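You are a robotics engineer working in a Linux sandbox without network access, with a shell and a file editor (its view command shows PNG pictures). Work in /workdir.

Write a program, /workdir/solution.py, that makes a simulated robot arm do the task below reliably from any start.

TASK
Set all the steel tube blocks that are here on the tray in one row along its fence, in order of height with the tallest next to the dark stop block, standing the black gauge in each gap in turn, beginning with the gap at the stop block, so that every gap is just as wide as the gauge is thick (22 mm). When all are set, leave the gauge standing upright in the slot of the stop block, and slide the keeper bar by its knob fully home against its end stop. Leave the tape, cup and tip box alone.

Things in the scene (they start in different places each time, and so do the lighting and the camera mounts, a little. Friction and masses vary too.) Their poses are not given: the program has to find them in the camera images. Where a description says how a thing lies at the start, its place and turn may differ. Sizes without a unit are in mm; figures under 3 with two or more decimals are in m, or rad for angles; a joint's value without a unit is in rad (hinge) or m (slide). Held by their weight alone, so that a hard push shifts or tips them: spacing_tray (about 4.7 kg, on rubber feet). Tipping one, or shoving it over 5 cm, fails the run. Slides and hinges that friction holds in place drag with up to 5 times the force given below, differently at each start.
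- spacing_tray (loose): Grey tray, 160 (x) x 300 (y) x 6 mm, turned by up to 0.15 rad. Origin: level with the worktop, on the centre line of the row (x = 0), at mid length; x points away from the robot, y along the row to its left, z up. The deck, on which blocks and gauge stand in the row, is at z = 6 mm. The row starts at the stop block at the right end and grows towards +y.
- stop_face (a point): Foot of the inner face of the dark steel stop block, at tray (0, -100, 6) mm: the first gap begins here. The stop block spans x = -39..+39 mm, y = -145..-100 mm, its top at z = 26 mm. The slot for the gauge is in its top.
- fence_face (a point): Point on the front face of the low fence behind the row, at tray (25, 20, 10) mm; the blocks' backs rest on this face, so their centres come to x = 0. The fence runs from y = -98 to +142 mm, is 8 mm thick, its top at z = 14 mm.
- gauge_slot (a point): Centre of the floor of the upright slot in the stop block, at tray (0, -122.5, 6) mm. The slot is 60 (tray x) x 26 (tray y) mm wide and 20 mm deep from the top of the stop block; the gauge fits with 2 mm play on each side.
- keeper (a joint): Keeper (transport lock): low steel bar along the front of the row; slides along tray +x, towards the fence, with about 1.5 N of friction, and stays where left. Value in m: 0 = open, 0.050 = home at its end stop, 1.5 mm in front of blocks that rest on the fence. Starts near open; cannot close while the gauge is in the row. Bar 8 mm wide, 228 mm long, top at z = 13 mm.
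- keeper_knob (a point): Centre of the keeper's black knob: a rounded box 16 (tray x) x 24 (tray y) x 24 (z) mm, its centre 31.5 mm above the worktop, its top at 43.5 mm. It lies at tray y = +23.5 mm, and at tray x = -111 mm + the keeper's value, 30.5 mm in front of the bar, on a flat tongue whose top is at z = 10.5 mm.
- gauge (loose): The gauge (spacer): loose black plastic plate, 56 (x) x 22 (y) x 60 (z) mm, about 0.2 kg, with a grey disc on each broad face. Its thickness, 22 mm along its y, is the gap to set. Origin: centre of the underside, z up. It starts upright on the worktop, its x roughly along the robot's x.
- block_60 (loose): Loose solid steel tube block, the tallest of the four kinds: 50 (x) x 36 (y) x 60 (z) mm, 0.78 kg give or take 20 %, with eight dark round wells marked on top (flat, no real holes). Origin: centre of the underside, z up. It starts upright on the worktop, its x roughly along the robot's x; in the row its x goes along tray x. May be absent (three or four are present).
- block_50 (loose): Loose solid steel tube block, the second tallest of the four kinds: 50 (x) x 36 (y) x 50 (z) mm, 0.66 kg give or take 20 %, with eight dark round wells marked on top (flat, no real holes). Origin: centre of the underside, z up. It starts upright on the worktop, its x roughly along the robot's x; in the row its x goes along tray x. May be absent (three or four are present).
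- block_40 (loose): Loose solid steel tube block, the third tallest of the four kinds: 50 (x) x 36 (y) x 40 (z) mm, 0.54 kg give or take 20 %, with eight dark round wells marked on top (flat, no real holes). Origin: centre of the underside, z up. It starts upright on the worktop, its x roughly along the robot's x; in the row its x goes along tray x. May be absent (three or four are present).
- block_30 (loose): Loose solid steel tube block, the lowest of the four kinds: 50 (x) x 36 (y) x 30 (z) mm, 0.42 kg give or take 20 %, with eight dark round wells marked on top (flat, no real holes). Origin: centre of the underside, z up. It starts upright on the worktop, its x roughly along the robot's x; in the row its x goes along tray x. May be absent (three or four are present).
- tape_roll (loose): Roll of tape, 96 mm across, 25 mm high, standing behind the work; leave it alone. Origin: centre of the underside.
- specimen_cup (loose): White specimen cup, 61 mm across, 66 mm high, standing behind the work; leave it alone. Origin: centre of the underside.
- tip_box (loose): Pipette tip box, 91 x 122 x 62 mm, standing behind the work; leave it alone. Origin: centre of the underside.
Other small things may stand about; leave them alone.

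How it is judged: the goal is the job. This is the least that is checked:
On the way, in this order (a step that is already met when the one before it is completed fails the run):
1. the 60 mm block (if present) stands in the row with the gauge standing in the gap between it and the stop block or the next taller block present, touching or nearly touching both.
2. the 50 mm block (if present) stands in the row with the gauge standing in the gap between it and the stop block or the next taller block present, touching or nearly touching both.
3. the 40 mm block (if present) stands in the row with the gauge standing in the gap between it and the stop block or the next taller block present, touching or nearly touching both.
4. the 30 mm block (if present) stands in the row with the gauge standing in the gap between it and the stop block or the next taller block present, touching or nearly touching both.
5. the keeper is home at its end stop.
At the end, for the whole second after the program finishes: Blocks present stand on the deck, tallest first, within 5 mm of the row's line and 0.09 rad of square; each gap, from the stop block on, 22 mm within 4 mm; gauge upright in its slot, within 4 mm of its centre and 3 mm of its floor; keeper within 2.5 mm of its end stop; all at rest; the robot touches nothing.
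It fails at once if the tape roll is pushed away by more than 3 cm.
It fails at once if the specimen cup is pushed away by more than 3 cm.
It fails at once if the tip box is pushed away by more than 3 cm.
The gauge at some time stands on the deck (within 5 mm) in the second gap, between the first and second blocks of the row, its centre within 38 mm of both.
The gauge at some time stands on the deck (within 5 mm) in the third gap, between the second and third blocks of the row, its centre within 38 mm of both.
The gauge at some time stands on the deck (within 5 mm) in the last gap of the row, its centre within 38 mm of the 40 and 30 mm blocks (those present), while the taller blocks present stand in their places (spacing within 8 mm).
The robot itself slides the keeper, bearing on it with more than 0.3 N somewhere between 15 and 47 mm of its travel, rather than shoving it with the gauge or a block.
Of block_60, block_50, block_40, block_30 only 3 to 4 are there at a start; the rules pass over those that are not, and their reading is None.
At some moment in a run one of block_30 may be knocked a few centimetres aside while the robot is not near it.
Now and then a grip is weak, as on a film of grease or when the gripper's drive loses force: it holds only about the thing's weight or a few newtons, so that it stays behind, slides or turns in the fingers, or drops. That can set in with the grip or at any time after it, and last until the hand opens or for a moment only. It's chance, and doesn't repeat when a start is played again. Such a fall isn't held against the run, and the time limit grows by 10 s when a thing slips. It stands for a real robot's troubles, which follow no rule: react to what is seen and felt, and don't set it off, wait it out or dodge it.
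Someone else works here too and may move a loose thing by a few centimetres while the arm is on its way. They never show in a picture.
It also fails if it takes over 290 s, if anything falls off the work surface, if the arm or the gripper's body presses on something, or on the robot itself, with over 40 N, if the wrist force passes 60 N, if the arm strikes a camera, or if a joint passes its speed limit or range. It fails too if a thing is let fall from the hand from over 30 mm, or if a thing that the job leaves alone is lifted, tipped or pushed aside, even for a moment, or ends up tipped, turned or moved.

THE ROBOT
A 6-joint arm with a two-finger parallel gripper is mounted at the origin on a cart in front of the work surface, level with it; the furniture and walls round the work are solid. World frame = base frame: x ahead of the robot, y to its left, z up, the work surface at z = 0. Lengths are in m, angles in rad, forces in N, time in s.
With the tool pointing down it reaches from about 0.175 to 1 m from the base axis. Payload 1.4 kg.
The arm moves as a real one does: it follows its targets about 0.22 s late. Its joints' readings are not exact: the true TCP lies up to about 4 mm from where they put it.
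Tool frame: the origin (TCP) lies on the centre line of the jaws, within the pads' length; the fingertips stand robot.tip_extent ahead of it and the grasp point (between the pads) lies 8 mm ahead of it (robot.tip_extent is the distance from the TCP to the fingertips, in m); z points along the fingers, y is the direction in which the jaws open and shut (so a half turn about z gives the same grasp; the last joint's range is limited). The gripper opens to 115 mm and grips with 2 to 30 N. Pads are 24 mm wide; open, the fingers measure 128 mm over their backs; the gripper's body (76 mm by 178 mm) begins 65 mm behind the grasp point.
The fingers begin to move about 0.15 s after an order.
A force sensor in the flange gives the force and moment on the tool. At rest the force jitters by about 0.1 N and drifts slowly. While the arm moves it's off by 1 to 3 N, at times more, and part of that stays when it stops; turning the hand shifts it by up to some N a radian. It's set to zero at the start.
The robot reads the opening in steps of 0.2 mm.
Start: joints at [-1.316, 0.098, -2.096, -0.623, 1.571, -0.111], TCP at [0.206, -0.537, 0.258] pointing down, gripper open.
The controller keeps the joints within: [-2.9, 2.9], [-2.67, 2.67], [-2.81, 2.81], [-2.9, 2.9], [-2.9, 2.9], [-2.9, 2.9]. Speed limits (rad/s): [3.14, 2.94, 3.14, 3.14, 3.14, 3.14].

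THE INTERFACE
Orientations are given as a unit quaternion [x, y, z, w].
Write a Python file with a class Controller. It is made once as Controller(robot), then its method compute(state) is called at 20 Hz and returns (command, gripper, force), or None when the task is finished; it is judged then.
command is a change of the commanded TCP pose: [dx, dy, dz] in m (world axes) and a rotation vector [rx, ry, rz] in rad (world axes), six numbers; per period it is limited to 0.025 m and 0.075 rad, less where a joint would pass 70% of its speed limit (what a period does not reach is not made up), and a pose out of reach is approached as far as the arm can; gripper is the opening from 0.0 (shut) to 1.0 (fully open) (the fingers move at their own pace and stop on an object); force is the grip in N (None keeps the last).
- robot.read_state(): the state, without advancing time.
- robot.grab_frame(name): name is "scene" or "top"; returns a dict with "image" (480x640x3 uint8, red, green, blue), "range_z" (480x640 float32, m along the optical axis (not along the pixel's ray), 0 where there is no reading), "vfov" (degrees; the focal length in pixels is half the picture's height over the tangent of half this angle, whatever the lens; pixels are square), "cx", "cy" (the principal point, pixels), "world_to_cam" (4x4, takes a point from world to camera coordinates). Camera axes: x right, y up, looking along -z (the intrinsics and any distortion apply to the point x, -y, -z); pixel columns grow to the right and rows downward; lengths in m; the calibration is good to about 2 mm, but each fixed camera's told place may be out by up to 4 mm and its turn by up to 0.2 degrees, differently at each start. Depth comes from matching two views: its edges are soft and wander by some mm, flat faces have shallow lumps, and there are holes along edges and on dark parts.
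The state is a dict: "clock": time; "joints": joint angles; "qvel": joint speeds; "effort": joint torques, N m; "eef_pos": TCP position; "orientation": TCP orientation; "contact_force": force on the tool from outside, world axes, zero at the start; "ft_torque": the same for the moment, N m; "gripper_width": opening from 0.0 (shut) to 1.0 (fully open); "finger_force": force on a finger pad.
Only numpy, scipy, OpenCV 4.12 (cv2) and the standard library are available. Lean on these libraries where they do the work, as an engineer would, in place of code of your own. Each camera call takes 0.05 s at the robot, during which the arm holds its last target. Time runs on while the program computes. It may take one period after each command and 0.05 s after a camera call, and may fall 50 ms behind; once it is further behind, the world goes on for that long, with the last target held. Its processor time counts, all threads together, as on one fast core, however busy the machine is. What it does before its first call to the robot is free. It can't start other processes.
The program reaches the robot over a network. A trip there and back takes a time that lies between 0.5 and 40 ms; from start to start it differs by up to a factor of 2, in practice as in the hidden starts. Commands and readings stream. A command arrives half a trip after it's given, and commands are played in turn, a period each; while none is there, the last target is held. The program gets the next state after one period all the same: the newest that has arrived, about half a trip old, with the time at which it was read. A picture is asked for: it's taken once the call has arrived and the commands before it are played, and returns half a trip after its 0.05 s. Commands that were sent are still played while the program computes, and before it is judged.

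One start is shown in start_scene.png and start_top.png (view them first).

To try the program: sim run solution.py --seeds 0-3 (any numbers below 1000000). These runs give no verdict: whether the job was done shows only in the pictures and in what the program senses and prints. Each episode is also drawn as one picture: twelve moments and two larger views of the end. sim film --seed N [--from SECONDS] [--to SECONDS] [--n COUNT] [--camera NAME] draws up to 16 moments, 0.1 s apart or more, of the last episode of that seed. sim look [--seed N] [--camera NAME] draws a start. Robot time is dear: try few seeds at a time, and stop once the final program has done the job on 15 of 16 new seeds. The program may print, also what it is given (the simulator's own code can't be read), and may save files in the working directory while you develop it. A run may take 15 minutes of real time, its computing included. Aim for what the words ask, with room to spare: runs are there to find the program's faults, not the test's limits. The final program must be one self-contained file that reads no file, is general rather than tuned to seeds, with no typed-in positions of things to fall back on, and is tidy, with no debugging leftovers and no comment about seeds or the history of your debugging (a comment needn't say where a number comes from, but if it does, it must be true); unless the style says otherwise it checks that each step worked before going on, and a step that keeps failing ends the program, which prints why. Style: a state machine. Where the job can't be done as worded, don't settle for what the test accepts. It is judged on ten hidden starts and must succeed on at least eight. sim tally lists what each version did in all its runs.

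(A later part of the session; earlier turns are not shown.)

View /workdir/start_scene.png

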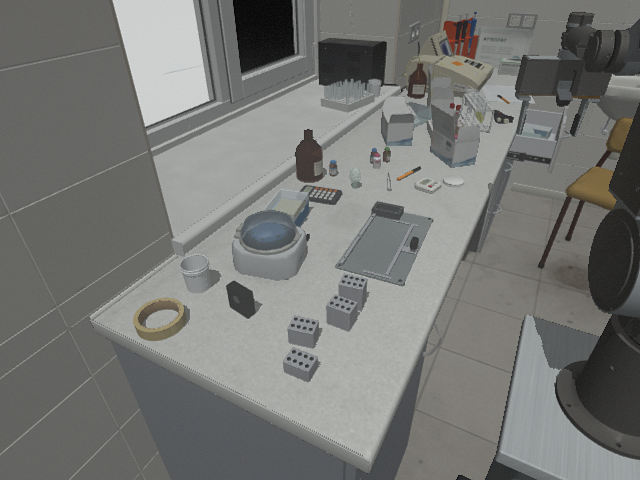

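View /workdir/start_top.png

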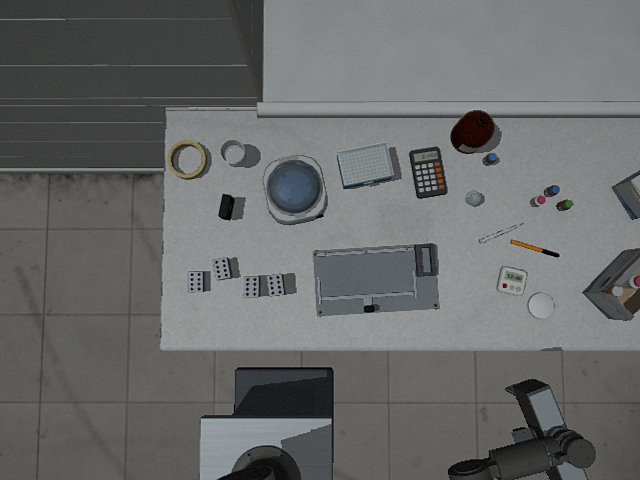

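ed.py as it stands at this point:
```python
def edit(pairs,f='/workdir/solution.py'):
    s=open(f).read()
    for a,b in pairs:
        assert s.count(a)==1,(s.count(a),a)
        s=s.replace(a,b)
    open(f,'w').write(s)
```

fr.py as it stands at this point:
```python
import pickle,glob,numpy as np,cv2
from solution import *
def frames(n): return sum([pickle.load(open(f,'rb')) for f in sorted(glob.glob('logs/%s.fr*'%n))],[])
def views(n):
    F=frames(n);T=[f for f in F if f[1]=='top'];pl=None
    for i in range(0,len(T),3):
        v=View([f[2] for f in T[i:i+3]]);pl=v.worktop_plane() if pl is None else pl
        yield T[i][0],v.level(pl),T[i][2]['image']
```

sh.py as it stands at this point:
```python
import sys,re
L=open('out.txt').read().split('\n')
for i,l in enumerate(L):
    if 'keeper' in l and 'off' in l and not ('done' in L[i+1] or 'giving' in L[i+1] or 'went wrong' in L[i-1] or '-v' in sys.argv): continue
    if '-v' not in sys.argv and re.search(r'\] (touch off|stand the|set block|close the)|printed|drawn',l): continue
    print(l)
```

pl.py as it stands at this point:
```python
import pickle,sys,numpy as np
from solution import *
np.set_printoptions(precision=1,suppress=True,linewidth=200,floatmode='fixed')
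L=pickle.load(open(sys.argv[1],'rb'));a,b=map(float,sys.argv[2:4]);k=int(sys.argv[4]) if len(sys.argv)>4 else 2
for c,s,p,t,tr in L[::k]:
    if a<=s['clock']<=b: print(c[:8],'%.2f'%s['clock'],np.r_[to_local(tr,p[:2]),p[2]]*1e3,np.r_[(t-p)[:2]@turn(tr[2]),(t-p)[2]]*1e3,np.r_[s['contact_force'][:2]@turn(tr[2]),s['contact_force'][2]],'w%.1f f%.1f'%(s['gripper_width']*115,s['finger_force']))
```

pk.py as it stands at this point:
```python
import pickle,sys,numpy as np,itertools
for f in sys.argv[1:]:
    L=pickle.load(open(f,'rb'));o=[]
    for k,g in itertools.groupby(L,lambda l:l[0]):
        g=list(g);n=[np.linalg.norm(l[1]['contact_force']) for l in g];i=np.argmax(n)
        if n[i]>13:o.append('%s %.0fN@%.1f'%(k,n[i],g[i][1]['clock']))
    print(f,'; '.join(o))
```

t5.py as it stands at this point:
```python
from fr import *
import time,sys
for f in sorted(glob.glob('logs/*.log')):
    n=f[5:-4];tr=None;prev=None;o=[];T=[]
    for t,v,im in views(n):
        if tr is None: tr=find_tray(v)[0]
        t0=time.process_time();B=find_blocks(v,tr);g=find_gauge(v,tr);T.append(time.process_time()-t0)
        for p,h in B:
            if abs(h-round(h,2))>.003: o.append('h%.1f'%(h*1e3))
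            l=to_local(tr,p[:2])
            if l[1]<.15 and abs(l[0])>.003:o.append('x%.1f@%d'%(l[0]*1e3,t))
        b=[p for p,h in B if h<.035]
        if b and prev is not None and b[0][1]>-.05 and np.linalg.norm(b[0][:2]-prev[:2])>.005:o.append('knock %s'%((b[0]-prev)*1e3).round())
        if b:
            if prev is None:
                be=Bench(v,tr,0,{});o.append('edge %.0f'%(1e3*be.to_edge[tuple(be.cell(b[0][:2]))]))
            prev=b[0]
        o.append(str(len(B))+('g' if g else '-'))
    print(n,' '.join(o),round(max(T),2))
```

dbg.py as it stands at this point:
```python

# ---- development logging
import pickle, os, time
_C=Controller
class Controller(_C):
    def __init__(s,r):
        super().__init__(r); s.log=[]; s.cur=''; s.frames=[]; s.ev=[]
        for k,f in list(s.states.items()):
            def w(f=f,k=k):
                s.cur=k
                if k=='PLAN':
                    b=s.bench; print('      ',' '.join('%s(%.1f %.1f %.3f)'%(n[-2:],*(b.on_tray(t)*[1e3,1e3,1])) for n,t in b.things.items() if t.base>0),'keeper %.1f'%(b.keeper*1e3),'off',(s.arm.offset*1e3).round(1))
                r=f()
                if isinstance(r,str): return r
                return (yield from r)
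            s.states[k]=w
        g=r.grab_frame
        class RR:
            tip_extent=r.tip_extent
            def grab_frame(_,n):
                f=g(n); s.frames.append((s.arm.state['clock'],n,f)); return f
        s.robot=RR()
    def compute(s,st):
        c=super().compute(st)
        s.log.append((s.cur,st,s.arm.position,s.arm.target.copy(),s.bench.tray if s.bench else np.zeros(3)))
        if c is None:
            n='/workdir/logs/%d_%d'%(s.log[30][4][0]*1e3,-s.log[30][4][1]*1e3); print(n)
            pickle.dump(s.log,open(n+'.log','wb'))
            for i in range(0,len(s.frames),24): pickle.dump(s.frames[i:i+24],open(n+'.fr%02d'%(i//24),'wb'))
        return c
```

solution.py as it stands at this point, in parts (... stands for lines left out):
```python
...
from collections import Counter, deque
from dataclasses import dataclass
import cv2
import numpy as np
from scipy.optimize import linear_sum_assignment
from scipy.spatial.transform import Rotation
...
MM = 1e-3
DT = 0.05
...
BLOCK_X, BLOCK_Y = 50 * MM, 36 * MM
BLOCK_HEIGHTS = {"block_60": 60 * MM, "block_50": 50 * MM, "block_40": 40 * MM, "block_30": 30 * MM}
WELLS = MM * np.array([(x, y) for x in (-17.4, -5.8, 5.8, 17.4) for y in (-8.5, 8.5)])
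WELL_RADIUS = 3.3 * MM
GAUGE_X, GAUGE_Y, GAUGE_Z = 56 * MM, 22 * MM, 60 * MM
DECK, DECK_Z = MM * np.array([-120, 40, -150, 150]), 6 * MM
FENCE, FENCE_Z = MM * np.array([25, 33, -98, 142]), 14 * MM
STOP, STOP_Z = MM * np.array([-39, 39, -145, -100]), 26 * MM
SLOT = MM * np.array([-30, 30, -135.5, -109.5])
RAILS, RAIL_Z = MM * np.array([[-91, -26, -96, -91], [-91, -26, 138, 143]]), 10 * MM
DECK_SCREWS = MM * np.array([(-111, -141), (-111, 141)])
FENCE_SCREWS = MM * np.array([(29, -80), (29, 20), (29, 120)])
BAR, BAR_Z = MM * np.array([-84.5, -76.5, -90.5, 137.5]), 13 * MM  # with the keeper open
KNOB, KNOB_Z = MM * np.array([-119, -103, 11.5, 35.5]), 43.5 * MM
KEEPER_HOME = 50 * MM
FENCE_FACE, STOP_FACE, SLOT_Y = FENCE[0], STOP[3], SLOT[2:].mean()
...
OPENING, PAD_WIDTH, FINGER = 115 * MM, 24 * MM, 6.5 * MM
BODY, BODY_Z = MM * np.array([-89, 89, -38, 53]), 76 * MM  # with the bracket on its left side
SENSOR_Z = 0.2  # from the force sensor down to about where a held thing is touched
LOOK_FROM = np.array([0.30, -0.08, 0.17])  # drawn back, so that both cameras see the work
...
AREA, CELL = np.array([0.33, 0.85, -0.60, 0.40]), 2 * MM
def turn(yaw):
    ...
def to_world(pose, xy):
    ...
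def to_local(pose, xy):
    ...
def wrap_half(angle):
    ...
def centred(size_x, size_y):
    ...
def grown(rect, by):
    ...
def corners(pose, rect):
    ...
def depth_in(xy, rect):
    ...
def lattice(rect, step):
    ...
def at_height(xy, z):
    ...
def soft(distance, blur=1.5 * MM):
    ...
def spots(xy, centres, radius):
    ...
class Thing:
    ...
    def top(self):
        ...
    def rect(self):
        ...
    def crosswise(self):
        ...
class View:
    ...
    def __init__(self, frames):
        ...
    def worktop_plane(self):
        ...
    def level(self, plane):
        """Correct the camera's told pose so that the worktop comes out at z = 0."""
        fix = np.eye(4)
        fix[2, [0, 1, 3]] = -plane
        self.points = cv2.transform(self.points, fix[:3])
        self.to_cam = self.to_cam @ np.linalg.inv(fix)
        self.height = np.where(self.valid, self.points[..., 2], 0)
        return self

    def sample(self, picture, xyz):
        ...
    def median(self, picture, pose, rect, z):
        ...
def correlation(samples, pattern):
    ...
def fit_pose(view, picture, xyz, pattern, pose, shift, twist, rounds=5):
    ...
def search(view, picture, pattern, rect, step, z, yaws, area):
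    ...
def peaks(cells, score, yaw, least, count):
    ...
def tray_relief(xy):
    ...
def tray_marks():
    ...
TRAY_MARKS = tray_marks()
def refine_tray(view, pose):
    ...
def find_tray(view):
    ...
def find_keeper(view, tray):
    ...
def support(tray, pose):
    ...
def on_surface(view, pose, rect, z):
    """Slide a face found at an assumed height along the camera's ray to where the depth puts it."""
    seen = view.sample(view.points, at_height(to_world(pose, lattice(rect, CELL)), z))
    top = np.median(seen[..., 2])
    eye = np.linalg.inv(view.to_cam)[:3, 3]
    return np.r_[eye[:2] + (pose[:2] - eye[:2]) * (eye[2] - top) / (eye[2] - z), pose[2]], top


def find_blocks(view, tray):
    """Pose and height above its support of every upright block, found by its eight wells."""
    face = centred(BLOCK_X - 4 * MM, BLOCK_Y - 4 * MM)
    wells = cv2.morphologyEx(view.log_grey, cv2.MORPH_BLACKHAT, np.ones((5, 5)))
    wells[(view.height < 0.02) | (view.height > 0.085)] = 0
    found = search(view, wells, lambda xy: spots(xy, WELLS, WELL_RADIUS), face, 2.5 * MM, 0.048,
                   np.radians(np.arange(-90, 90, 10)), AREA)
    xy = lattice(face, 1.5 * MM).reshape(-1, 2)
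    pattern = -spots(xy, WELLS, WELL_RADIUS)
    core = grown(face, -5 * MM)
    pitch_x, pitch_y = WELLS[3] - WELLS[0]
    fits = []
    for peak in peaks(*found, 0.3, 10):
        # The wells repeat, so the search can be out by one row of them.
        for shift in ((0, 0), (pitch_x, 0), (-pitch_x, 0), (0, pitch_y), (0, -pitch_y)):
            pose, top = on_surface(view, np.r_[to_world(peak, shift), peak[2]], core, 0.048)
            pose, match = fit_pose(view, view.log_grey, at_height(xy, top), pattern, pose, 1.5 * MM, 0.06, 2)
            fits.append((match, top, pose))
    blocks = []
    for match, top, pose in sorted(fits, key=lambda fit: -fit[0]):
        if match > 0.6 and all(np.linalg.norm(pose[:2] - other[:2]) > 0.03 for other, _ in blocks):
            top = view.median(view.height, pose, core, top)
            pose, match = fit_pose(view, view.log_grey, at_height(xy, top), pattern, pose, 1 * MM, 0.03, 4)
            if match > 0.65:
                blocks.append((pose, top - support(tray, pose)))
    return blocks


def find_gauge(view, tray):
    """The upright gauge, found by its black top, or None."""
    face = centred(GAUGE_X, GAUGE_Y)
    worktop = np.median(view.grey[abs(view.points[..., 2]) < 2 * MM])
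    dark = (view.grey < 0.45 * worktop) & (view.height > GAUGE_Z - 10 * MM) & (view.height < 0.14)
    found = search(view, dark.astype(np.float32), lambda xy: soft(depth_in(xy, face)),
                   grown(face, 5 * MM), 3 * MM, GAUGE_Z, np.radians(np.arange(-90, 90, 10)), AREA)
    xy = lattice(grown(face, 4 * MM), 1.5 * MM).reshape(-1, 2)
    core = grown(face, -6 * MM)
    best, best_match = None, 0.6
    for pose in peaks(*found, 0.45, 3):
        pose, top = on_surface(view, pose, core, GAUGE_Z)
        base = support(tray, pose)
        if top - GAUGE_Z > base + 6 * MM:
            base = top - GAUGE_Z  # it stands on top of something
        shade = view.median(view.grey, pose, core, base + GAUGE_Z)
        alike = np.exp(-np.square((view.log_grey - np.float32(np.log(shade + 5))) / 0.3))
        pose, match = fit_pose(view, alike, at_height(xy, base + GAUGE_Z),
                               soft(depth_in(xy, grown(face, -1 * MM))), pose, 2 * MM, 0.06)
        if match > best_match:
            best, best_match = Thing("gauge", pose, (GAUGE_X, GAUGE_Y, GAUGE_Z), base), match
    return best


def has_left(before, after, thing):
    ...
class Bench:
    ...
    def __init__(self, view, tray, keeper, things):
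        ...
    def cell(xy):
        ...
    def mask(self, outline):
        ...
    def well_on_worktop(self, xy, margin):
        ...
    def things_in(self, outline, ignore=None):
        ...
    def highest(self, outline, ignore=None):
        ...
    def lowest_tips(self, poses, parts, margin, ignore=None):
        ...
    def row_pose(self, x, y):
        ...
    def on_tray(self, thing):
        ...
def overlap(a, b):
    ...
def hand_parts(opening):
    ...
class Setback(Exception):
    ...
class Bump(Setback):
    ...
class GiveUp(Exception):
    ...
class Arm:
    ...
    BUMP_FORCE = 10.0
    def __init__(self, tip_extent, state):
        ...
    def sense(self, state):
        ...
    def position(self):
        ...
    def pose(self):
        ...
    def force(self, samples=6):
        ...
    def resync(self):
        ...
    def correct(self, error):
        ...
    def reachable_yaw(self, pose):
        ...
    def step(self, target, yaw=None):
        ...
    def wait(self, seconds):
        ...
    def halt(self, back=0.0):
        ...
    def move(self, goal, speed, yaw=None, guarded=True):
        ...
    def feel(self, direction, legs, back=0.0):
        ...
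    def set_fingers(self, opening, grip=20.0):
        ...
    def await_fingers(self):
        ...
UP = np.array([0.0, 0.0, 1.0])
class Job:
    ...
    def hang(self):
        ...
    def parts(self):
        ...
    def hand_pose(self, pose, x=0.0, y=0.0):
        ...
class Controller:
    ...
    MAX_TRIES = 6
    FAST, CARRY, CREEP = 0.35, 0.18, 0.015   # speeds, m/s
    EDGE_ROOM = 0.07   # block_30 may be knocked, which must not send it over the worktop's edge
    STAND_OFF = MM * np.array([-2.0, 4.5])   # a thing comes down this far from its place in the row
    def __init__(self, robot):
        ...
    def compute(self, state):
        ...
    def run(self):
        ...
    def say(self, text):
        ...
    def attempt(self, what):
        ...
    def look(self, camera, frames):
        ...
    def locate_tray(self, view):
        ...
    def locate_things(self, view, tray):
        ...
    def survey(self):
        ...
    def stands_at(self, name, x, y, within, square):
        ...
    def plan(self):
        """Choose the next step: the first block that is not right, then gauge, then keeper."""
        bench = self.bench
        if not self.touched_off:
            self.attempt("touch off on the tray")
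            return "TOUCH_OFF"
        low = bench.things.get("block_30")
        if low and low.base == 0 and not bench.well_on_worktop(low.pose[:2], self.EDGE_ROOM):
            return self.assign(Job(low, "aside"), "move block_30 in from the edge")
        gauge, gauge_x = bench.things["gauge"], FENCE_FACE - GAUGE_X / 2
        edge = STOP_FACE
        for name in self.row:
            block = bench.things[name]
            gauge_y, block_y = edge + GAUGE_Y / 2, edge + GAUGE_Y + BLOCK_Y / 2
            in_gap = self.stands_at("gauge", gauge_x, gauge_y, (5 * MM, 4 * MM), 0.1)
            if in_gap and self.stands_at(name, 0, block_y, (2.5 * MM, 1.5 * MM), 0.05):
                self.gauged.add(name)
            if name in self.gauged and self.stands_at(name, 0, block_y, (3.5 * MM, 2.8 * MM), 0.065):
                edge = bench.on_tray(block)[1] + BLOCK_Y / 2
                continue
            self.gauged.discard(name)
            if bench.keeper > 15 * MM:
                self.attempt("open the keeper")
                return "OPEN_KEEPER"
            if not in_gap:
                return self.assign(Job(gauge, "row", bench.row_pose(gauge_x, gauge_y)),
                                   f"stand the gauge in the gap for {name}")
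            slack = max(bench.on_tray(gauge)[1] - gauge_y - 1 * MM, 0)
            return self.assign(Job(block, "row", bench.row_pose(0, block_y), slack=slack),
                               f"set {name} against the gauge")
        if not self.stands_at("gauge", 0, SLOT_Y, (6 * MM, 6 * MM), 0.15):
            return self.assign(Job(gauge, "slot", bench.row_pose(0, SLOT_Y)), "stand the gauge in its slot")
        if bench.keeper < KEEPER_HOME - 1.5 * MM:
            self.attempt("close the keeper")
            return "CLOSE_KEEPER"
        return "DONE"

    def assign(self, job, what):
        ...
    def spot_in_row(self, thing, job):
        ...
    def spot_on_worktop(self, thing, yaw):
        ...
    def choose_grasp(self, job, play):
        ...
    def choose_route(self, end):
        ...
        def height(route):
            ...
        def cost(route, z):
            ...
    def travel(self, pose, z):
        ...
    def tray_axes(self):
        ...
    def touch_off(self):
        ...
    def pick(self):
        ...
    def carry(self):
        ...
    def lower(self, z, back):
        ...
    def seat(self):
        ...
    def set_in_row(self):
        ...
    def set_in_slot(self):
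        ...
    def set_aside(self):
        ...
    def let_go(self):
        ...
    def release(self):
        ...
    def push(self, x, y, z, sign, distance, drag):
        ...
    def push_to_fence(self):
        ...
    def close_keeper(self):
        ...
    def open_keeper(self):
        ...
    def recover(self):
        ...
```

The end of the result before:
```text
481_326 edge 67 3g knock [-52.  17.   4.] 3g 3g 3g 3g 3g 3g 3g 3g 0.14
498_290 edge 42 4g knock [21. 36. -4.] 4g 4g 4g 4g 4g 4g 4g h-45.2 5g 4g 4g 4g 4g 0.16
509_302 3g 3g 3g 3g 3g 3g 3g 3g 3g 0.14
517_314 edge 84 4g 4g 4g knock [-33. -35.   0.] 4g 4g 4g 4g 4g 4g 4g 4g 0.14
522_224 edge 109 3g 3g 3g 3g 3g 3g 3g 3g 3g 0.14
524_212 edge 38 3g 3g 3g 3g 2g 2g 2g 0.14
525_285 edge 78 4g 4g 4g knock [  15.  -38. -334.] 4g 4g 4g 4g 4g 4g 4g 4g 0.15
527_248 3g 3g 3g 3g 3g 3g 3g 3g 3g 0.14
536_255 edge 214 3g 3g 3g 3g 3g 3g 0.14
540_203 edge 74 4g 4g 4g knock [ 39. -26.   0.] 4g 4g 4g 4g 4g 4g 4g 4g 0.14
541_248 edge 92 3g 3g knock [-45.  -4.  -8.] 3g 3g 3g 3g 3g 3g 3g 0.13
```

```bash
cd /workdir; python3 - <<'E'
from ed import edit
edit([("        if match > 0.6 and all(","        if match > 0.6 and top > 0.02 and all(")])
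E
cat > t6.py <<'E'
from fr import *
ims=[];d=[]
for f in sorted(glob.glob('logs/*.log')):
    n=f[5:-4];tr=None;V=list(views(n));row=[]
    for i,(t,v,im) in enumerate(V):
        if tr is None: tr=find_tray(v)[0]
        g=find_gauge(v,tr);d.append(v.median(v.height,g.pose,grown(g.rect,-.006),g.top)-g.top)
        if i in(1,2,4,len(V)-1):
            a=v.sample(v.grey,at_height(to_world(g.pose,lattice(centred(.08,.05),.0004)),g.top))*1.6;a[[30,170],35:90:3]=255;a[30:170:3,[35,90]]=255;row.append(a)
    ims.append(np.vstack(row))
print(np.percentile(d,[0,5,50,95,100]))
cv2.imwrite('a.png',np.hstack(ims).clip(0,255).astype(np.uint8))
E
python3 t6.py
```

View /workdir/a.png

```text
[-0.00328104 -0.00213419 -0.00063275  0.00104067  0.00160786]
```

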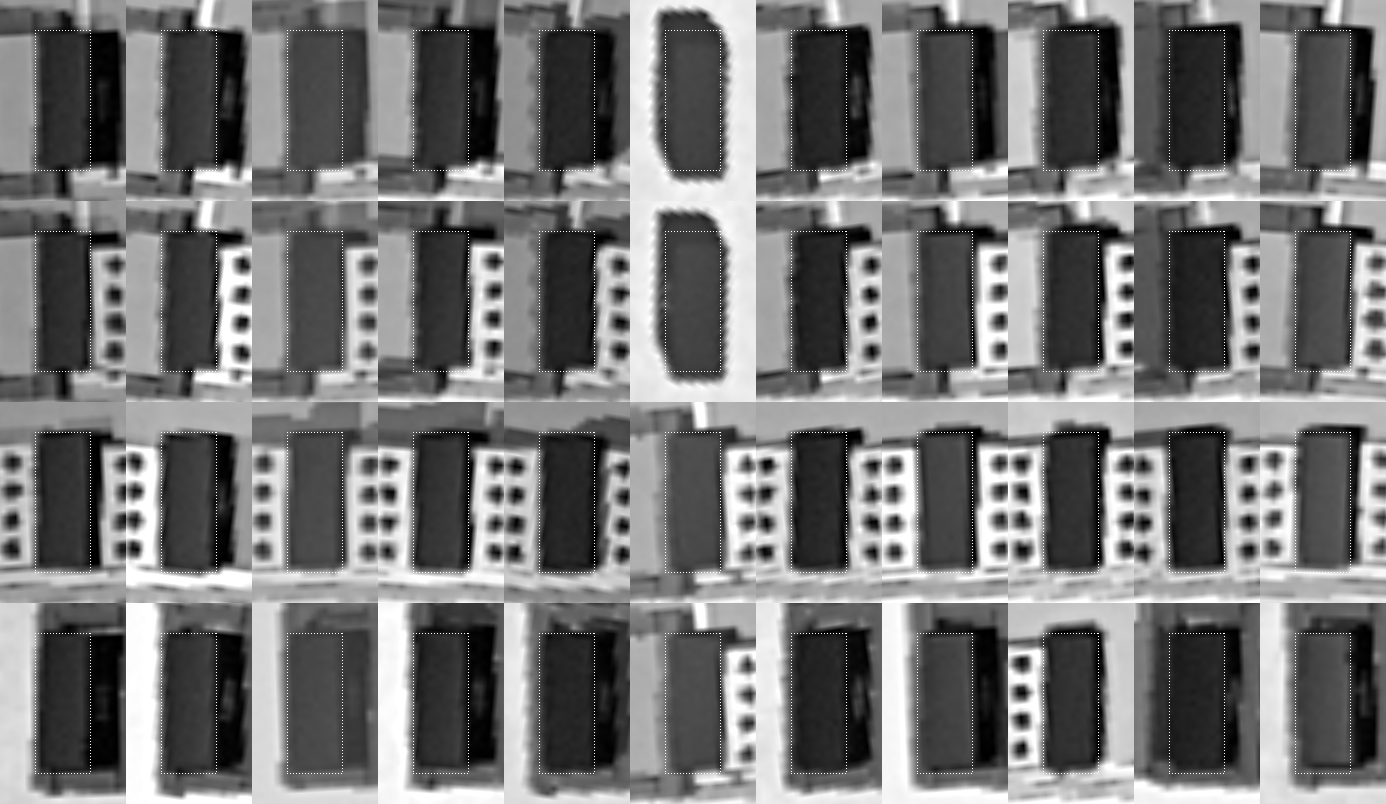

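```bash
cd /workdir; cat > t7.py <<'E'
from fr import *
e=[];M=[]
for f in sorted(glob.glob('logs/*.log')):
    n=f[5:-4];tr=None
    for i,(t,v,im) in enumerate(views(n)):
        if tr is None: tr=find_tray(v)[0]
        g=find_gauge(v,tr);l=np.r_[to_local(tr,g.pose[:2]),wrap_half(g.pose[2]-tr[2])]
        if n=='524_212' and i<3:print(g.pose)
        if l[1]<-.1: M.append(l-[0,SLOT_Y,0])
        elif l[1]<.1:
            ys=[STOP_FACE+.011]+[to_local(tr,p[:2])[1]+.029 for p,h in find_blocks(v,tr)];e.append(l-[-.003,min(ys,key=lambda y:abs(y-l[1])),0])
for a in(e,M):a=np.array(a)*1e3;print(a.mean(0).round(1),a.std(0).round(1),abs(a).max(0).round(1))
E
python3 t7.py; python3 - <<'E'
from ed import edit
edit([("""        pose, match = fit_pose(view, alike, at_height(xy, base + GAUGE_Z),
                               soft(depth_in(xy, grown(face, -1 * MM))), pose, 2 * MM, 0.06)
""","""        # Its sides may be as dark as its top, so the edges that face the camera are left out.
        towards_foot = -to_local(pose, view.eye[:2]) * GAUGE_Z / (view.eye[2] - top)
        on_side = np.max([depth_in(xy + k * towards_foot, face) for k in (0.4, 0.7, 1)], 0)
        used = xy[(depth_in(xy, face) > 2 * MM) | (on_side < np.maximum(depth_in(xy, face), 0) + 0.5 * MM)
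                  & (on_side < depth_in(xy, face) + 1.5 * MM)]
        pose, match = fit_pose(view, alike, at_height(used, base + GAUGE_Z),
                               soft(depth_in(used, grown(face, -1 * MM))), pose, 2 * MM, 0.06)
""".replace("""        used = xy[(depth_in(xy, face) > 2 * MM) | (on_side < np.maximum(depth_in(xy, face), 0) + 0.5 * MM)
                  & (on_side < depth_in(xy, face) + 1.5 * MM)]
""","""        used = xy[(depth_in(xy, face) > 3 * MM) | (on_side < depth_in(xy, face) + 2 * MM)]
""")),
("""    eye = np.linalg.inv(view.to_cam)[:3, 3]
""","""    eye = view.eye
"""),
("""        self.height = np.where""","""        self.eye = np.linalg.inv(self.to_cam)[:3, 3]
        self.height = np.where"""),
])
E
python3 t7.py; python3 t6.py
```

View /workdir/a.png

```text
[0.69793257 0.16904053 0.42031585]
[0.69132251 0.16552383 0.43906585]
[0.68552517 0.16234232 0.46906585]
[-0.3  0.1  5.1] [ 0.7  0.9 16.1] [ 2.2  2.4 51.7]
[ 1.7 -0.2  3.4] [ 0.5  0.7 18.8] [ 2.9  1.4 40. ]
[0.69905757 0.17091553 0.37906585]
[0.69344751 0.16777383 0.42031585]
[0.68777517 0.16459232 0.44281585]
[-0.4  0.3  2.9] [ 0.6  1.2 20. ] [ 1.6  4.  46.5]
[ 1.4 -0.5 -0.1] [ 0.8  1.8 33.8] [ 2.5  5.3 87.5]
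[-0.00620245 -0.00239772 -0.00065419  0.0009213   0.00160104]
```

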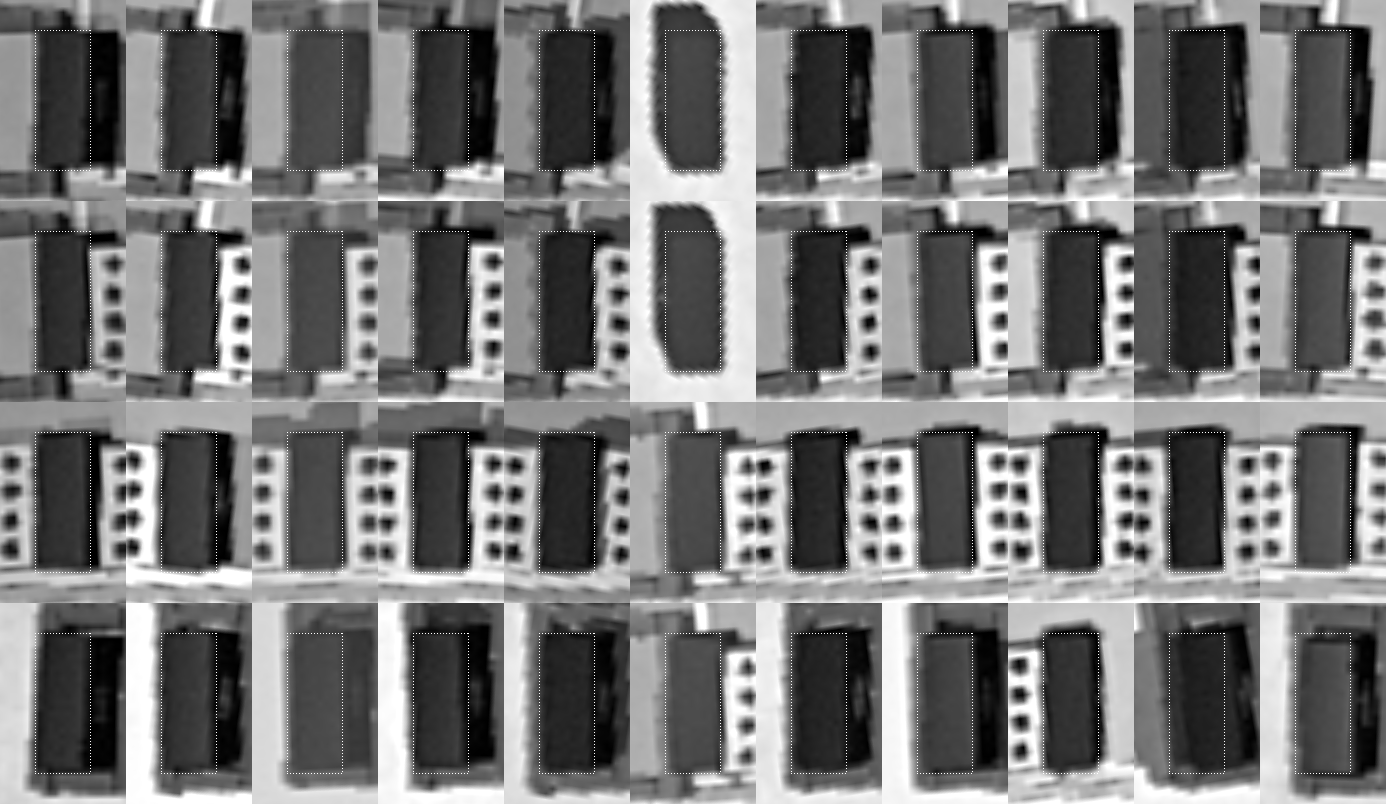

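```bash
cd /workdir; python3 - <<'E'
from ed import edit
edit([("""        # Its sides may be as dark as its top, so the edges that face the camera are left out.
        towards_foot = -to_local(pose, view.eye[:2]) * GAUGE_Z / (view.eye[2] - top)
        on_side = np.max([depth_in(xy + k * towards_foot, face) for k in (0.4, 0.7, 1)], 0)
        used = xy[(depth_in(xy, face) > 3 * MM) | (on_side < depth_in(xy, face) + 2 * MM)]
""","""        used = xy
        if base == 0:
            # Its sides may be as dark as its top; on the light worktop its far edges are enough.
            downwards = -to_local(pose, view.eye[:2]) * GAUGE_Z / (view.eye[2] - top)
            on_side = np.max([depth_in(xy + k * downwards, face) for k in (0.4, 0.7, 1)], 0)
            used = xy[(depth_in(xy, face) > 3 * MM) | (on_side < depth_in(xy, face) + 2 * MM)]
"""),
("""                self.gauged.add(name)
""","""                self.gauged.add(name)
                # The faces on either side place the gauge better than its own dark outline does.
                gauge.pose = bench.row_pose(gauge_x, (edge + bench.on_tray(block)[1] - BLOCK_Y / 2) / 2)
"""),
])
edit([("            pickle.dump(s.log","""            lo=[l[1]['clock'] for l in s.log if l[0] in('CARRY','SET_IN_ROW','SET_IN_SLOT','SET_ASIDE') and l[1]['finger_force']<17]
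            print('weak',[round(t,1) for i,t in enumerate(lo) if i==0 or t-lo[i-1]>.5])
            pickle.dump(s.log""")],'/workdir/dbg.py')
E
cat solution.py dbg.py > dev.py; sim run dev.py --seeds 4,10,11,12,13,14,15,16 > out.txt;python3 sh.py
```

```text
seed 4: ran (144.72 s, 1.68 s of it while the program computed)
  peaks (forces smoothed over 0.04 s; joint_speed as a share of its limit): {'wrist_N': 27.86, 'joint_speed': 0.48}
    [ 93.9 s] move block_30 into the open
    [101.9 s] SET_ASIDE went wrong: found nothing under it
           40(-0.9 -2.4 -0.007) 50(-1.4 -60.2 0.000) ge(-3.2 27.6 -0.004) keeper 3.0 off [ 4.2 -4.6 20.7]
           40(-0.9 -2.9 -0.004) 50(-1.4 -60.2 0.000) 30(-1.1 55.7 0.004) ge(1.0 -122.7 -0.004) keeper 49.0 off [ 4.1 -4.6 20.7]
    [143.3 s] done
    /workdir/logs/536_255
    weak []
seed 10: ran (149.9 s, 1.86 s of it while the program computed)
  peaks (forces smoothed over 0.04 s; joint_speed as a share of its limit): {'wrist_N': 28.7, 'joint_speed': 0.49}; upsets: ['block_30 knocked at 57.0 s']
    [ 10.8 s] move block_30 in from the edge
    [ 70.8 s] move block_30 in from the edge
           60(-0.3 -60.9 -0.009) 30(-0.3 55.4 -0.013) 40(-0.1 -3.3 0.002) ge(2.2 -123.6 -0.005) keeper 49.6 off [ 0.2 -4.9 20.6]
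    [148.5 s] done
    /workdir/logs/524_212
    weak []
seed 11: ran (155.54 s, 1.91 s of it while the program computed)
  peaks (forces smoothed over 0.04 s; joint_speed as a share of its limit): {'wrist_N': 28.77, 'joint_speed': 0.51}; upsets: ['block_30 knocked at 35.9 s']
           60(-1.0 -60.8 -0.001) 30(-1.1 113.3 0.002) 50(-0.9 -2.8 -0.001) 40(-0.8 54.8 -0.005) ge(1.3 -123.1 0.002) keeper 49.2 off [ 5.7 -2.3 20.6]
    [154.1 s] done
    /workdir/logs/520_208
    weak []
seed 12: ran (157.26 s, 1.99 s of it while the program computed)
  peaks (forces smoothed over 0.04 s; joint_speed as a share of its limit): {'wrist_N': 28.68, 'joint_speed': 0.49}; upsets: ['block_30 knocked at 11.6 s']
           60(-1.3 -60.7 -0.001) 50(-1.1 -2.7 -0.001) 40(-0.6 54.5 -0.005) 30(-0.7 113.3 -0.001) ge(1.5 -124.1 -0.013) keeper 49.4 off [ 0.1 -5.7 20.6]
    [155.8 s] done
    /workdir/logs/509_236
    weak [79.7]
seed 13: ran (133.68 s, 1.55 s of it while the program computed)
  peaks (forces smoothed over 0.04 s; joint_speed as a share of its limit): {'wrist_N': 22.05, 'joint_speed': 0.48}; upsets: ['block_60 was moved 32 mm at 12.2 s']
           40(-0.6 56.5 -0.013) 50(-0.9 -2.3 -0.005) 60(-1.0 -59.9 0.002) ge(2.4 -123.0 0.000) keeper 49.4 off [-2.1 -3.6 20.9]
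    [132.3 s] done
    /workdir/logs/510_328
    weak []
seed 14: ran (141.22 s, 1.61 s of it while the program computed)
  peaks (forces smoothed over 0.04 s; joint_speed as a share of its limit): {'wrist_N': 22.61, 'joint_speed': 0.47}; upsets: ['block_30 knocked at 22.5 s']
    [ 11.0 s] move block_30 in from the edge
           60(-0.0 -60.9 -0.003) 40(0.2 -2.8 0.001) 30(0.3 56.3 -0.002) ge(1.4 -124.1 0.016) keeper 50.0 off [ 2.3 -7.2 20.9]
    [139.8 s] done
    /workdir/logs/540_279
    weak [90.8]
seed 15: ran (159.2 s, 1.82 s of it while the program computed)
  peaks (forces smoothed over 0.04 s; joint_speed as a share of its limit): {'wrist_N': 28.35, 'joint_speed': 0.47}; upsets: ['block_30 knocked at 37.9 s']
           50(-0.7 -3.2 0.003) 60(-1.1 -60.5 0.003) 40(-0.7 54.3 0.007) 30(-0.9 113.0 0.007) ge(3.3 -123.9 0.002) keeper 49.2 off [ 1.  -5.6 20.6]
    [157.8 s] done
    /workdir/logs/524_245
    weak []
seed 16: ran (160.17 s, 1.82 s of it while the program computed)
  peaks (forces smoothed over 0.04 s; joint_speed as a share of its limit): {'wrist_N': 22.93, 'joint_speed': 0.45}; upsets: ['block_60 was moved 20 mm at 11.6 s']
           60(-1.7 -60.3 0.004) 30(-1.2 113.7 0.004) 50(-1.3 -2.6 0.004) 40(-1.1 54.6 0.011) ge(2.4 -123.7 0.008) keeper 48.8 off [ 0.9  1.  20.9]
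    [158.8 s] done
    /workdir/logs/559_314
    weak []
8 run
```

```bash
cd /workdir; python3 pl.py logs/536_255.log 96.5 104 3; echo; python3 pl.py logs/509_236.log 78.8 82 3; echo; python3 pl.py logs/540_279.log 90 93 3;  grep -A28 -E "^seed (12):" out.txt | cut -c1-150;python3 pk.py logs/*.log | cut -c1-400
```

```text
PICK 96.54 [-13.3 217.6  38.2] [ 0.3  0.2 -2.4] [ 5.5 -0.8  0.1] w58.0 f0.0
PICK 96.69 [-12.9 217.7  37.8] [-0.2  0.1 -4.2] [ 5.6 -0.6  0.3] w58.0 f0.0
PICK 96.84 [-13.0 217.7  35.6] [-0.1  0.1 -4.2] [ 5.7 -1.2 -0.3] w58.0 f0.0
PICK 96.99 [-13.1 217.8  33.2] [ 0.0  0.1 -4.0] [ 5.4 -0.8 -0.0] w58.0 f0.0
PICK 97.14 [-13.1 217.8  31.0] [-0.0  0.1 -4.0] [ 5.5 -0.6  0.7] w58.0 f0.0
PICK 97.29 [-13.0 217.8  28.9] [-0.0  0.1 -6.1] [ 5.7 -0.8  0.2] w58.0 f0.0
PICK 97.44 [-12.9 217.7  26.1] [-0.2  0.1 -7.5] [ 5.2 -1.1  0.3] w58.0 f0.0
PICK 97.59 [-13.0 217.8  22.0] [-0.0  0.1 -7.6] [ 5.3 -1.6  0.1] w58.0 f0.0
PICK 97.74 [-13.1 217.8  17.7] [ 0.0  0.1 -4.7] [ 6.2 -1.6  0.2] w58.0 f0.0
PICK 97.89 [-13.3 217.8  14.1] [ 0.2  0.1 -1.1] [ 5.1 -0.8 -0.0] w58.0 f0.0
PICK 98.04 [-13.2 217.8  13.3] [ 0.1  0.1 -0.3] [ 5.6 -0.9  0.1] w58.0 f0.0
PICK 98.19 [-12.9 217.7  13.4] [-0.1  0.1 -0.4] [ 5.9 -1.1  0.2] w56.1 f0.0
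PICK 98.34 [-12.9 218.0  13.4] [-0.2 -0.1 -0.4] [ 6.8  0.9 -0.9] w35.7 f14.9
CARRY 98.49 [-12.9 217.9  13.4] [-0.2 -0.0  2.5] [ 3.8 -1.2  3.0] w35.7 f30.0
CARRY 98.64 [-12.9 217.8  13.4] [-0.2  0.0  8.6] [ 6.4 -0.6 -0.7] w36.0 f20.9
CARRY 98.79 [-13.3 217.8  16.9] [0.3 0.1 5.1] [ 5.4  0.6 -2.1] w35.7 f20.8
CARRY 98.94 [-12.6 217.8  21.8] [-0.5  0.1  0.2] [ 5.3 -0.3 -1.7] w35.7 f20.8
CARRY 99.09 [-12.6 217.8  22.3] [-6.4  3.3 -0.3] [ 5.8 -0.5 -1.4] w35.7 f20.8
CARRY 99.24 [-13.8 218.3  22.3] [-23.9  12.6  -0.3] [ 7.9 -1.4 -0.8] w35.7 f20.8
CARRY 99.39 [-24.2 223.7  22.2] [-19.6  10.3  -0.2] [ 7.0 -2.6  2.0] w35.7 f20.8
CARRY 99.54 [-37.8 230.5  22.2] [-5.9  3.5 -0.2] [ 5.6 -0.9 -0.4] w35.7 f20.8
SET_ASID 99.69 [-42.4 233.1  22.2] [-1.3  0.9 -2.2] [ 5.4 -1.5 -0.2] w35.7 f20.8
SET_ASID 99.84 [-42.8 233.5  22.1] [-1.0  0.5 -5.1] [ 4.4 -2.2  1.1] w35.7 f20.8
SET_ASID 99.99 [-42.7 233.6  20.5] [-1.0  0.5 -5.5] [ 5.1 -2.9  2.1] w35.7 f20.8
SET_ASID 100.14 [-43.7 233.6  16.7] [-0.0  0.4 -1.7] [ 5.3 -2.7  1.9] w35.7 f20.8
SET_ASID 100.29 [-44.2 233.7  15.0] [ 0.4  0.3 -0.3] [ 5.0 -2.7  1.8] w35.7 f20.8
SET_ASID 100.44 [-44.2 233.8  15.0] [ 0.4  0.2 -1.2] [ 4.5 -2.6  1.6] w35.7 f20.8
SET_ASID 100.59 [-43.9 233.9  14.7] [ 0.1  0.2 -1.7] [ 4.3 -2.9  2.5] w36.0 f20.8
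SET_ASID 100.74 [-43.6 233.9  13.9] [-0.1  0.1 -1.8] [ 5.1 -3.2  2.4] w36.0 f20.8
SET_ASID 100.89 [-43.6 233.9  12.9] [-0.1  0.1 -1.8] [ 4.5 -2.5  2.6] w36.0 f20.8
SET_ASID 101.04 [-43.7 233.9  12.0] [-0.1  0.1 -1.8] [ 5.6 -2.5  2.5] w36.0 f20.8
SET_ASID 101.19 [-43.7 233.9  11.1] [-0.0  0.1 -1.7] [ 5.4 -3.1  2.3] w36.0 f20.8
SET_ASID 101.34 [-43.7 233.9  10.2] [-0.0  0.1 -1.7] [ 4.4 -2.9  2.1] w36.0 f20.8
SET_ASID 101.49 [-43.7 233.9   9.3] [-0.0  0.1 -1.7] [ 4.3 -2.6  2.7] w36.0 f20.8
SET_ASID 101.64 [-43.7 233.9   8.4] [-0.0  0.1 -1.4] [ 4.3 -2.7  2.2] w36.0 f20.8
SET_ASID 101.79 [-43.7 234.0   7.6] [-0.0  0.1 -0.6] [ 5.1 -2.6  1.9] w36.0 f20.8
RECOVER 101.94 [-43.8 234.0   7.2] [ 0.0  0.1 -0.2] [ 5.1 -2.6  2.0] w36.0 f20.8
RECOVER 102.09 [-43.8 234.0   7.1] [ 0.0  0.1 -0.1] [ 4.9 -2.7  2.2] w36.0 f20.8
RECOVER 102.24 [-43.8 234.0   7.1] [ 0.0  0.1 -0.1] [ 4.8 -2.6  1.8] w36.0 f20.8
RECOVER 102.39 [-43.8 234.0   7.1] [ 0.0  0.1 -0.1] [ 4.8 -2.7  1.8] w36.0 f20.8
RECOVER 102.54 [-43.8 234.0   7.1] [ 0.0  0.1 -0.1] [ 4.9 -2.7  1.5] w36.0 f20.8
RECOVER 102.69 [-43.8 234.0   7.1] [ 0.0  0.1 -0.1] [ 4.4 -2.6  2.0] w36.0 f20.8
RECOVER 102.84 [-43.8 234.0   7.1] [-0.0  0.1 -0.1] [ 4.7 -2.6  1.9] w36.0 f20.0
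RECOVER 102.99 [-43.8 234.1   7.1] [ 0.1 -0.1 -0.1] [ 5.0 -1.0 -0.0] w37.6 f0.0
RECOVER 103.14 [-43.8 234.1   6.9] [ 0.1 -0.1  0.1] [ 5.2 -1.2  0.4] w49.3 f0.0
RECOVER 103.29 [-43.9 234.1   6.9] [ 0.1 -0.0  0.1] [ 5.0 -1.5  0.4] w49.9 f0.0
RECOVER 103.44 [-43.9 234.0   6.9] [0.1 0.0 5.5] [ 5.2 -1.2 -0.0] w50.1 f0.0
RECOVER 103.59 [-44.1 234.0   7.3] [ 0.4  0.0 24.2] [ 4.4 -1.1 -0.1] w50.1 f0.0
RECOVER 103.74 [-44.2 234.0  16.7] [ 0.4  0.0 35.8] [ 4.8 -0.7 -1.3] w50.1 f0.0
RECOVER 103.89 [-43.3 233.9  36.6] [-0.5  0.1 36.5] [ 5.3 -0.5 -0.7] w50.1 f0.0

PICK 78.88 [ -3.1 -28.6  50.8] [ 0.1  0.0 -4.8] [-0.6  0.9  0.7] w77.9 f0.0
PICK 79.03 [ -3.2 -28.6  47.1] [ 0.2  0.0 -1.1] [-0.6  1.0 -0.4] w77.9 f0.0
PICK 79.18 [ -3.1 -28.6  46.3] [ 0.1  0.1 -0.3] [-0.9  1.0 -0.2] w77.9 f0.0
PICK 79.33 [ -2.9 -28.7  46.4] [-0.1  0.2 -0.4] [-0.9  1.1  0.0] w76.3 f0.0
PICK 79.48 [ -3.0 -28.8  46.4] [-0.0  0.3 -0.4] [-9.5  2.0  8.5] w55.9 f12.3
CARRY 79.63 [ -3.0 -28.8  46.4] [-0.0  0.3  2.7] [-5.0  2.3  4.2] w55.9 f20.0
CARRY 79.78 [ -3.0 -28.7  46.3] [ 0.0  0.2 16.9] [-1.7  0.3 -0.5] w55.9 f12.4
CARRY 79.93 [ -3.6 -28.2  51.6] [ 0.6 -0.3 26.4] [-0.8  0.4 -3.3] w55.9 f20.0
CARRY 80.08 [ -2.8 -28.7  66.6] [-0.2  0.1 26.2] [-0.7  1.0 -2.7] w55.9 f20.0
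CARRY 80.23 [ -3.0 -28.6  81.7] [-0.0  0.1 25.9] [-1.2  1.1 -2.7] w55.9 f20.0
CARRY 80.38 [ -3.2 -28.6  95.9] [ 0.2  0.1 19.1] [-2.0  0.9 -2.2] w55.9 f20.0
CARRY 80.53 [ -2.7 -28.8 109.1] [-0.3  0.3  5.9] [-0.8  0.9 -2.5] w55.9 f20.0
CARRY 80.68 [ -2.5 -29.0 114.4] [-0.5  0.5  0.6] [-0.5  0.8 -2.0] w55.9 f20.0
CARRY 80.83 [ -3.1 -28.7 114.1] [-0.1  7.2  0.9] [-0.9  0.6 -1.9] w55.9 f20.0
CARRY 80.98 [ -2.9 -27.5 114.5] [-1.1 30.4  0.5] [-0.7  0.3 -1.7] w55.9 f20.0
CARRY 81.13 [ -3.3 -14.6 114.8] [-1.5 41.9  0.2] [-1.1  0.4 -1.7] w55.9 f20.0
CARRY 81.28 [ -4.4   8.9 114.9] [-0.6 25.4  0.1] [-1.1  1.4 -1.4] w55.9 f20.0
CARRY 81.43 [ -4.8  27.0 115.3] [-0.2  7.3 -0.3] [-0.5  1.3 -2.2] w55.9 f20.0
SET_IN_R 81.58 [ -4.6  32.5 115.4] [-0.4  1.8 -3.3] [-1.2  1.2 -1.8] w55.9 f20.0
SET_IN_R 81.73 [ -4.5  33.3 115.3] [ -0.5   1.0 -16.4] [-1.0  0.7 -1.4] w55.9 f20.0
SET_IN_R 81.88 [ -4.0  33.3 109.8] [ -1.0   1.0 -24.7] [-1.8  2.3  0.0] w55.9 f20.0

PICK 90.04 [ -3.1 -28.3  50.8] [ 0.1  0.0 -4.8] [ 0.1 -0.4  0.1] w77.9 f0.0
PICK 90.19 [ -3.1 -28.2  47.1] [ 0.1 -0.0 -1.1] [0.4 0.0 0.4] w77.9 f0.0
PICK 90.34 [ -3.1 -28.3  46.3] [ 0.1  0.1 -0.3] [0.1 0.3 0.1] w77.9 f0.0
PICK 90.49 [ -2.9 -28.4  46.4] [-0.1  0.2 -0.4] [0.3 0.2 0.1] w76.3 f0.0
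PICK 90.64 [ -3.1 -28.6  46.4] [ 0.1  0.3 -0.4] [-9.6  3.0  9.6] w55.9 f12.4
CARRY 90.79 [ -3.1 -28.6  46.4] [0.1 0.4 2.7] [-4.0  2.2  3.9] w55.9 f20.0
CARRY 90.94 [ -3.1 -28.5  46.3] [ 0.1  0.2 16.9] [-1.1 -0.5  0.2] w55.9 f6.7
CARRY 91.09 [ -3.5 -27.8  51.5] [ 0.5 -0.4 26.6] [-0.4  0.0 -2.7] w55.9 f20.0
CARRY 91.24 [ -3.0 -28.3  66.4] [-0.0  0.0 26.5] [ 0.3  2.0 -2.9] w55.9 f20.0
CARRY 91.39 [ -3.1 -28.3  81.6] [ 0.1  0.1 26.0] [ 0.2 -0.4 -2.6] w55.9 f20.0
CARRY 91.54 [ -3.2 -28.3  95.9] [ 0.2  0.0 19.1] [-0.2  0.3 -3.0] w55.9 f20.0
CARRY 91.69 [ -2.9 -28.6 109.1] [-0.1  0.3  5.9] [ 0.3  1.0 -2.7] w55.9 f20.0
CARRY 91.84 [ -2.6 -28.9 114.5] [-0.4  0.7  0.5] [-0.3 -0.0 -2.3] w55.9 f20.0
CARRY 91.99 [ -3.1 -28.5 114.2] [-0.1  6.4  0.8] [-0.2 -0.4 -2.3] w55.9 f20.0
CARRY 92.14 [ -3.1 -27.4 114.5] [-0.8 26.8  0.5] [ 0.5  0.5 -2.4] w55.9 f20.0
CARRY 92.29 [ -3.4 -16.1 114.7] [-1.2 38.6  0.3] [-0.6 -0.5 -2.1] w55.9 f20.0
CARRY 92.44 [ -4.3   5.1 114.8] [-0.7 29.2  0.2] [ 0.2  0.7 -1.9] w55.9 f20.0
CARRY 92.59 [ -4.7  24.5 115.3] [-0.3 10.3 -0.3] [-0.2 -0.0 -2.3] w55.9 f20.0
SET_IN_R 92.74 [ -4.7  32.3 115.6] [-0.3  2.5 -1.2] [-1.2  0.3 -1.8] w55.9 f20.0
SET_IN_R 92.89 [ -4.6  33.6 115.3] [ -0.4   1.2 -11.8] [-0.3  0.3 -2.2] w55.9 f20.0
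seed 12: ran (157.26 s, 1.99 s of it while the program computed)
  peaks (forces smoothed over 0.04 s; joint_speed as a share of its limit): {'wrist_N': 28.68, 'joint_speed': 0.49}; upsets: ['block_30 knocked at 11.
  printed:
            keeper 3.4 off [ 0.  0. 19.]
    [  0.9 s] touch off on the tray
            keeper 3.4 off [-0.5 -5.6 20.6]
    [ 10.8 s] stand the gauge in the gap for block_60
           ge(-2.9 -90.4 -0.007) keeper 3.4 off [-0.6 -5.6 20.6]
    [ 30.3 s] set block_60 against the gauge
           60(-0.8 -59.8 0.002) ge(-3.0 -90.5 -0.001) keeper 3.4 off [-0.4 -5.6 20.6]
    [ 44.8 s] stand the gauge in the gap for block_50
           60(-1.4 -59.8 -0.001) ge(-3.4 -30.5 -0.009) keeper 3.4 off [-0.2 -5.7 20.6]
    [ 59.2 s] set block_50 against the gauge
           50(-0.9 -1.7 -0.005) 60(-1.2 -60.4 -0.001) ge(-3.1 -31.9 0.006) keeper 3.4 off [-0.2 -5.6 20.6]
    [ 75.6 s] stand the gauge in the gap for block_40
           60(-1.2 -60.8 0.006) 50(-1.0 -2.1 -0.001) ge(-3.3 27.2 0.006) keeper 3.4 off [-0.1 -5.7 20.6]
    [ 89.5 s] set block_40 against the gauge
           50(-1.1 -2.6 -0.001) 60(-1.3 -60.8 0.006) 40(-0.7 55.9 -0.001) ge(-3.0 25.8 0.006) keeper 3.4 off [-0.1 -5.7 20.6]
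    [104.8 s] stand the gauge in the gap for block_30
           50(-1.1 -2.7 -0.005) 40(-0.6 55.3 -0.005) 60(-1.3 -60.7 0.006) ge(-3.3 85.2 -0.028) keeper 3.4 off [ 0.2 -5.7 20.6]
    [118.8 s] set block_30 against the gauge
           50(-1.1 -2.7 -0.001) 60(-1.3 -60.7 0.006) 40(-0.6 54.5 -0.003) 30(-0.8 113.5 -0.005) ge(-3.8 83.2 -0.020) keeper 3.4 off [ 0.1 -5.7 20.6]
    [132.9 s] stand the gauge in its slot
           50(-1.1 -2.7 -0.001) 60(-1.3 -60.8 0.006) 40(-0.5 54.4 -0.005) 30(-0.8 113.3 -0.001) ge(1.2 -124.0 -0.009) keeper 3.4 off [ 0.1 -5.7 20.6]
    [146.6 s] close the keeper
           60(-1.3 -60.7 -0.001) 50(-1.1 -2.7 -0.001) 40(-0.6 54.5 -0.005) 30(-0.7 113.3 -0.001) ge(1.5 -124.1 -0.013) keeper 49.4 off [ 0.1 -5.7 20.6
    [155.8 s] done
    /workdir/logs/509_236
    weak [79.7]
logs/481_326.log TOUCH_OFF 29N@4.8; RELEASE 15N@26.4; PICK 14N@33.9; RELEASE 13N@42.8; PICK 14N@79.9; RELEASE 14N@87.1; PICK 14N@109.3; CLOSE_KEEPER 22N@125.5
logs/498_290.log TOUCH_OFF 26N@4.9; SET_IN_ROW 13N@25.5; RELEASE 17N@25.6; RELEASE 15N@41.7; RELEASE 14N@70.4; RELEASE 14N@114.2; RELEASE 17N@128.2; RELEASE 16N@156.4; CLOSE_KEEPER 24N@179.8
logs/509_236.log TOUCH_OFF 31N@5.1; RELEASE 17N@26.8; SET_IN_ROW 13N@41.2; RELEASE 17N@41.3; RELEASE 15N@55.8; RELEASE 20N@86.1; PICK 13N@93.4; RELEASE 15N@101.3; RELEASE 16N@115.5; RELEASE 16N@129.5; CLOSE_KEEPER 25N@153.0
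logs/509_302.log TOUCH_OFF 28N@4.9; RELEASE 16N@26.6; PICK 14N@65.8; PICK 19N@80.9; PICK 18N@109.0; CLOSE_KEEPER 22N@125.3
logs/510_328.log TOUCH_OFF 24N@4.9; RELEASE 15N@28.1; RELEASE 14N@44.9; RELEASE 14N@89.6; CLOSE_KEEPER 22N@129.3
logs/517_314.log TOUCH_OFF 28N@5.0; RELEASE 15N@26.4; RELEASE 16N@85.5; RELEASE 14N@100.2; RELEASE 18N@114.5; RELEASE 16N@128.5; CLOSE_KEEPER 23N@152.4
logs/520_208.log TOUCH_OFF 31N@5.2; RELEASE 16N@41.7; SET_IN_ROW 14N@56.0; RELEASE 19N@56.1; RELEASE 16N@70.6; PICK 17N@77.8; RELEASE 17N@84.9; SET_IN_ROW 14N@100.0; RELEASE 17N@100.1; PICK 17N@107.3; RELEASE 17N@114.3; RELEASE 15N@128.0; PICK 14N@135.3; CLOSE_KEEPER 26N@151.2
logs/522_224.log TOUCH_OFF 30N@5.1; RELEASE 14N@26.1; PICK 17N@33.5; SET_IN_ROW 14N@54.0; RELEASE 16N@57.9; RELEASE 16N@87.2; RELEASE 16N@100.3; PICK 15N@107.5; CLOSE_KEEPER 24N@122.8
logs/524_212.log TOUCH_OFF 30N@5.2; SET_IN_ROW 14N@37.9; RELEASE 17N@38.0; RELEASE 14N@52.7; RELEASE 15N@67.3; RELEASE 14N@92.6; RELEASE 15N@107.2; CLOSE_KEEPER 26N@145.7
logs/524_245.log TOUCH_OFF 30N@5.1; RELEASE 15N@27.1; PICK 17N@34.6; RELEASE 14N@44.8; PICK 17N@81.0; RELEASE 14N@88.1; PICK 14N@95.2; PICK 17N@109.7; RELEASE 14N@116.7; RELEASE 15N@131.2; PICK 14N@138.4; CLOSE_KEEPER 25N@154.9
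logs/525_285.log TOUCH_OFF 27N@5.0; RELEASE 15N@115.1; CLOSE_KEEPER 19N@153.6
logs/527_248.log TOUCH_OFF 29N@5.1; RELEASE 15N@26.8; RELEASE 16N@56.6; RELEASE 17N@86.6; RELEASE 15N@102.0; CLOSE_KEEPER 23N@125.3
logs/536_255.log TOUCH_OFF 30N@5.1; RELEASE 15N@27.6; RELEASE 15N@45.3; RELEASE 14N@60.0; SET_IN_ROW 13N@90.4; RELEASE 17N@90.5; PICK 13N@110.5; RELEASE 15N@117.0; CLOSE_KEEPER 24N@140.4
logs/540_203.log TOUCH_OFF 30N@5.2; RELEASE 14N@26.6; RELEASE 15N@43.0; RELEASE 16N@72.2; SET_IN_ROW 15N@86.5; RELEASE 19N@86.6; RELEASE 16N@100.1; SET_IN_ROW 13N@114.7; RELEASE 19N@114.8; PUSH_TO_FENCE 21N@134.9; CLOSE_KEEPER 27N@158.1
logs/540_279.log TOUCH_OFF 24N@5.1; RELEASE 13N@67.2; PICK 15N@74.8; PICK 14N@90.6; RELEASE 15N@97.4; PICK 16N@120.4; CLOSE_KEEPER 23N@136.9
logs/541_248.log TOUCH_OFF 28N@5.1; RELEASE 16N@26.2; RELEASE 15N@56.1; RELEASE 14N@71.0; SET_IN_ROW 13N@86.0; RELEASE 18N@86.1; RELEASE 13N@101.2; CLOSE_KEEPER 24N@125.0
logs/559_314.log TOUCH_OFF 24N@5.1; RELEASE 15N@27.1; RELEASE 15N@41.9; RELEASE 14N@87.8; RELEASE 14N@117.0; RELEASE 14N@131.4; CLOSE_KEEPER 26N@155.7
```

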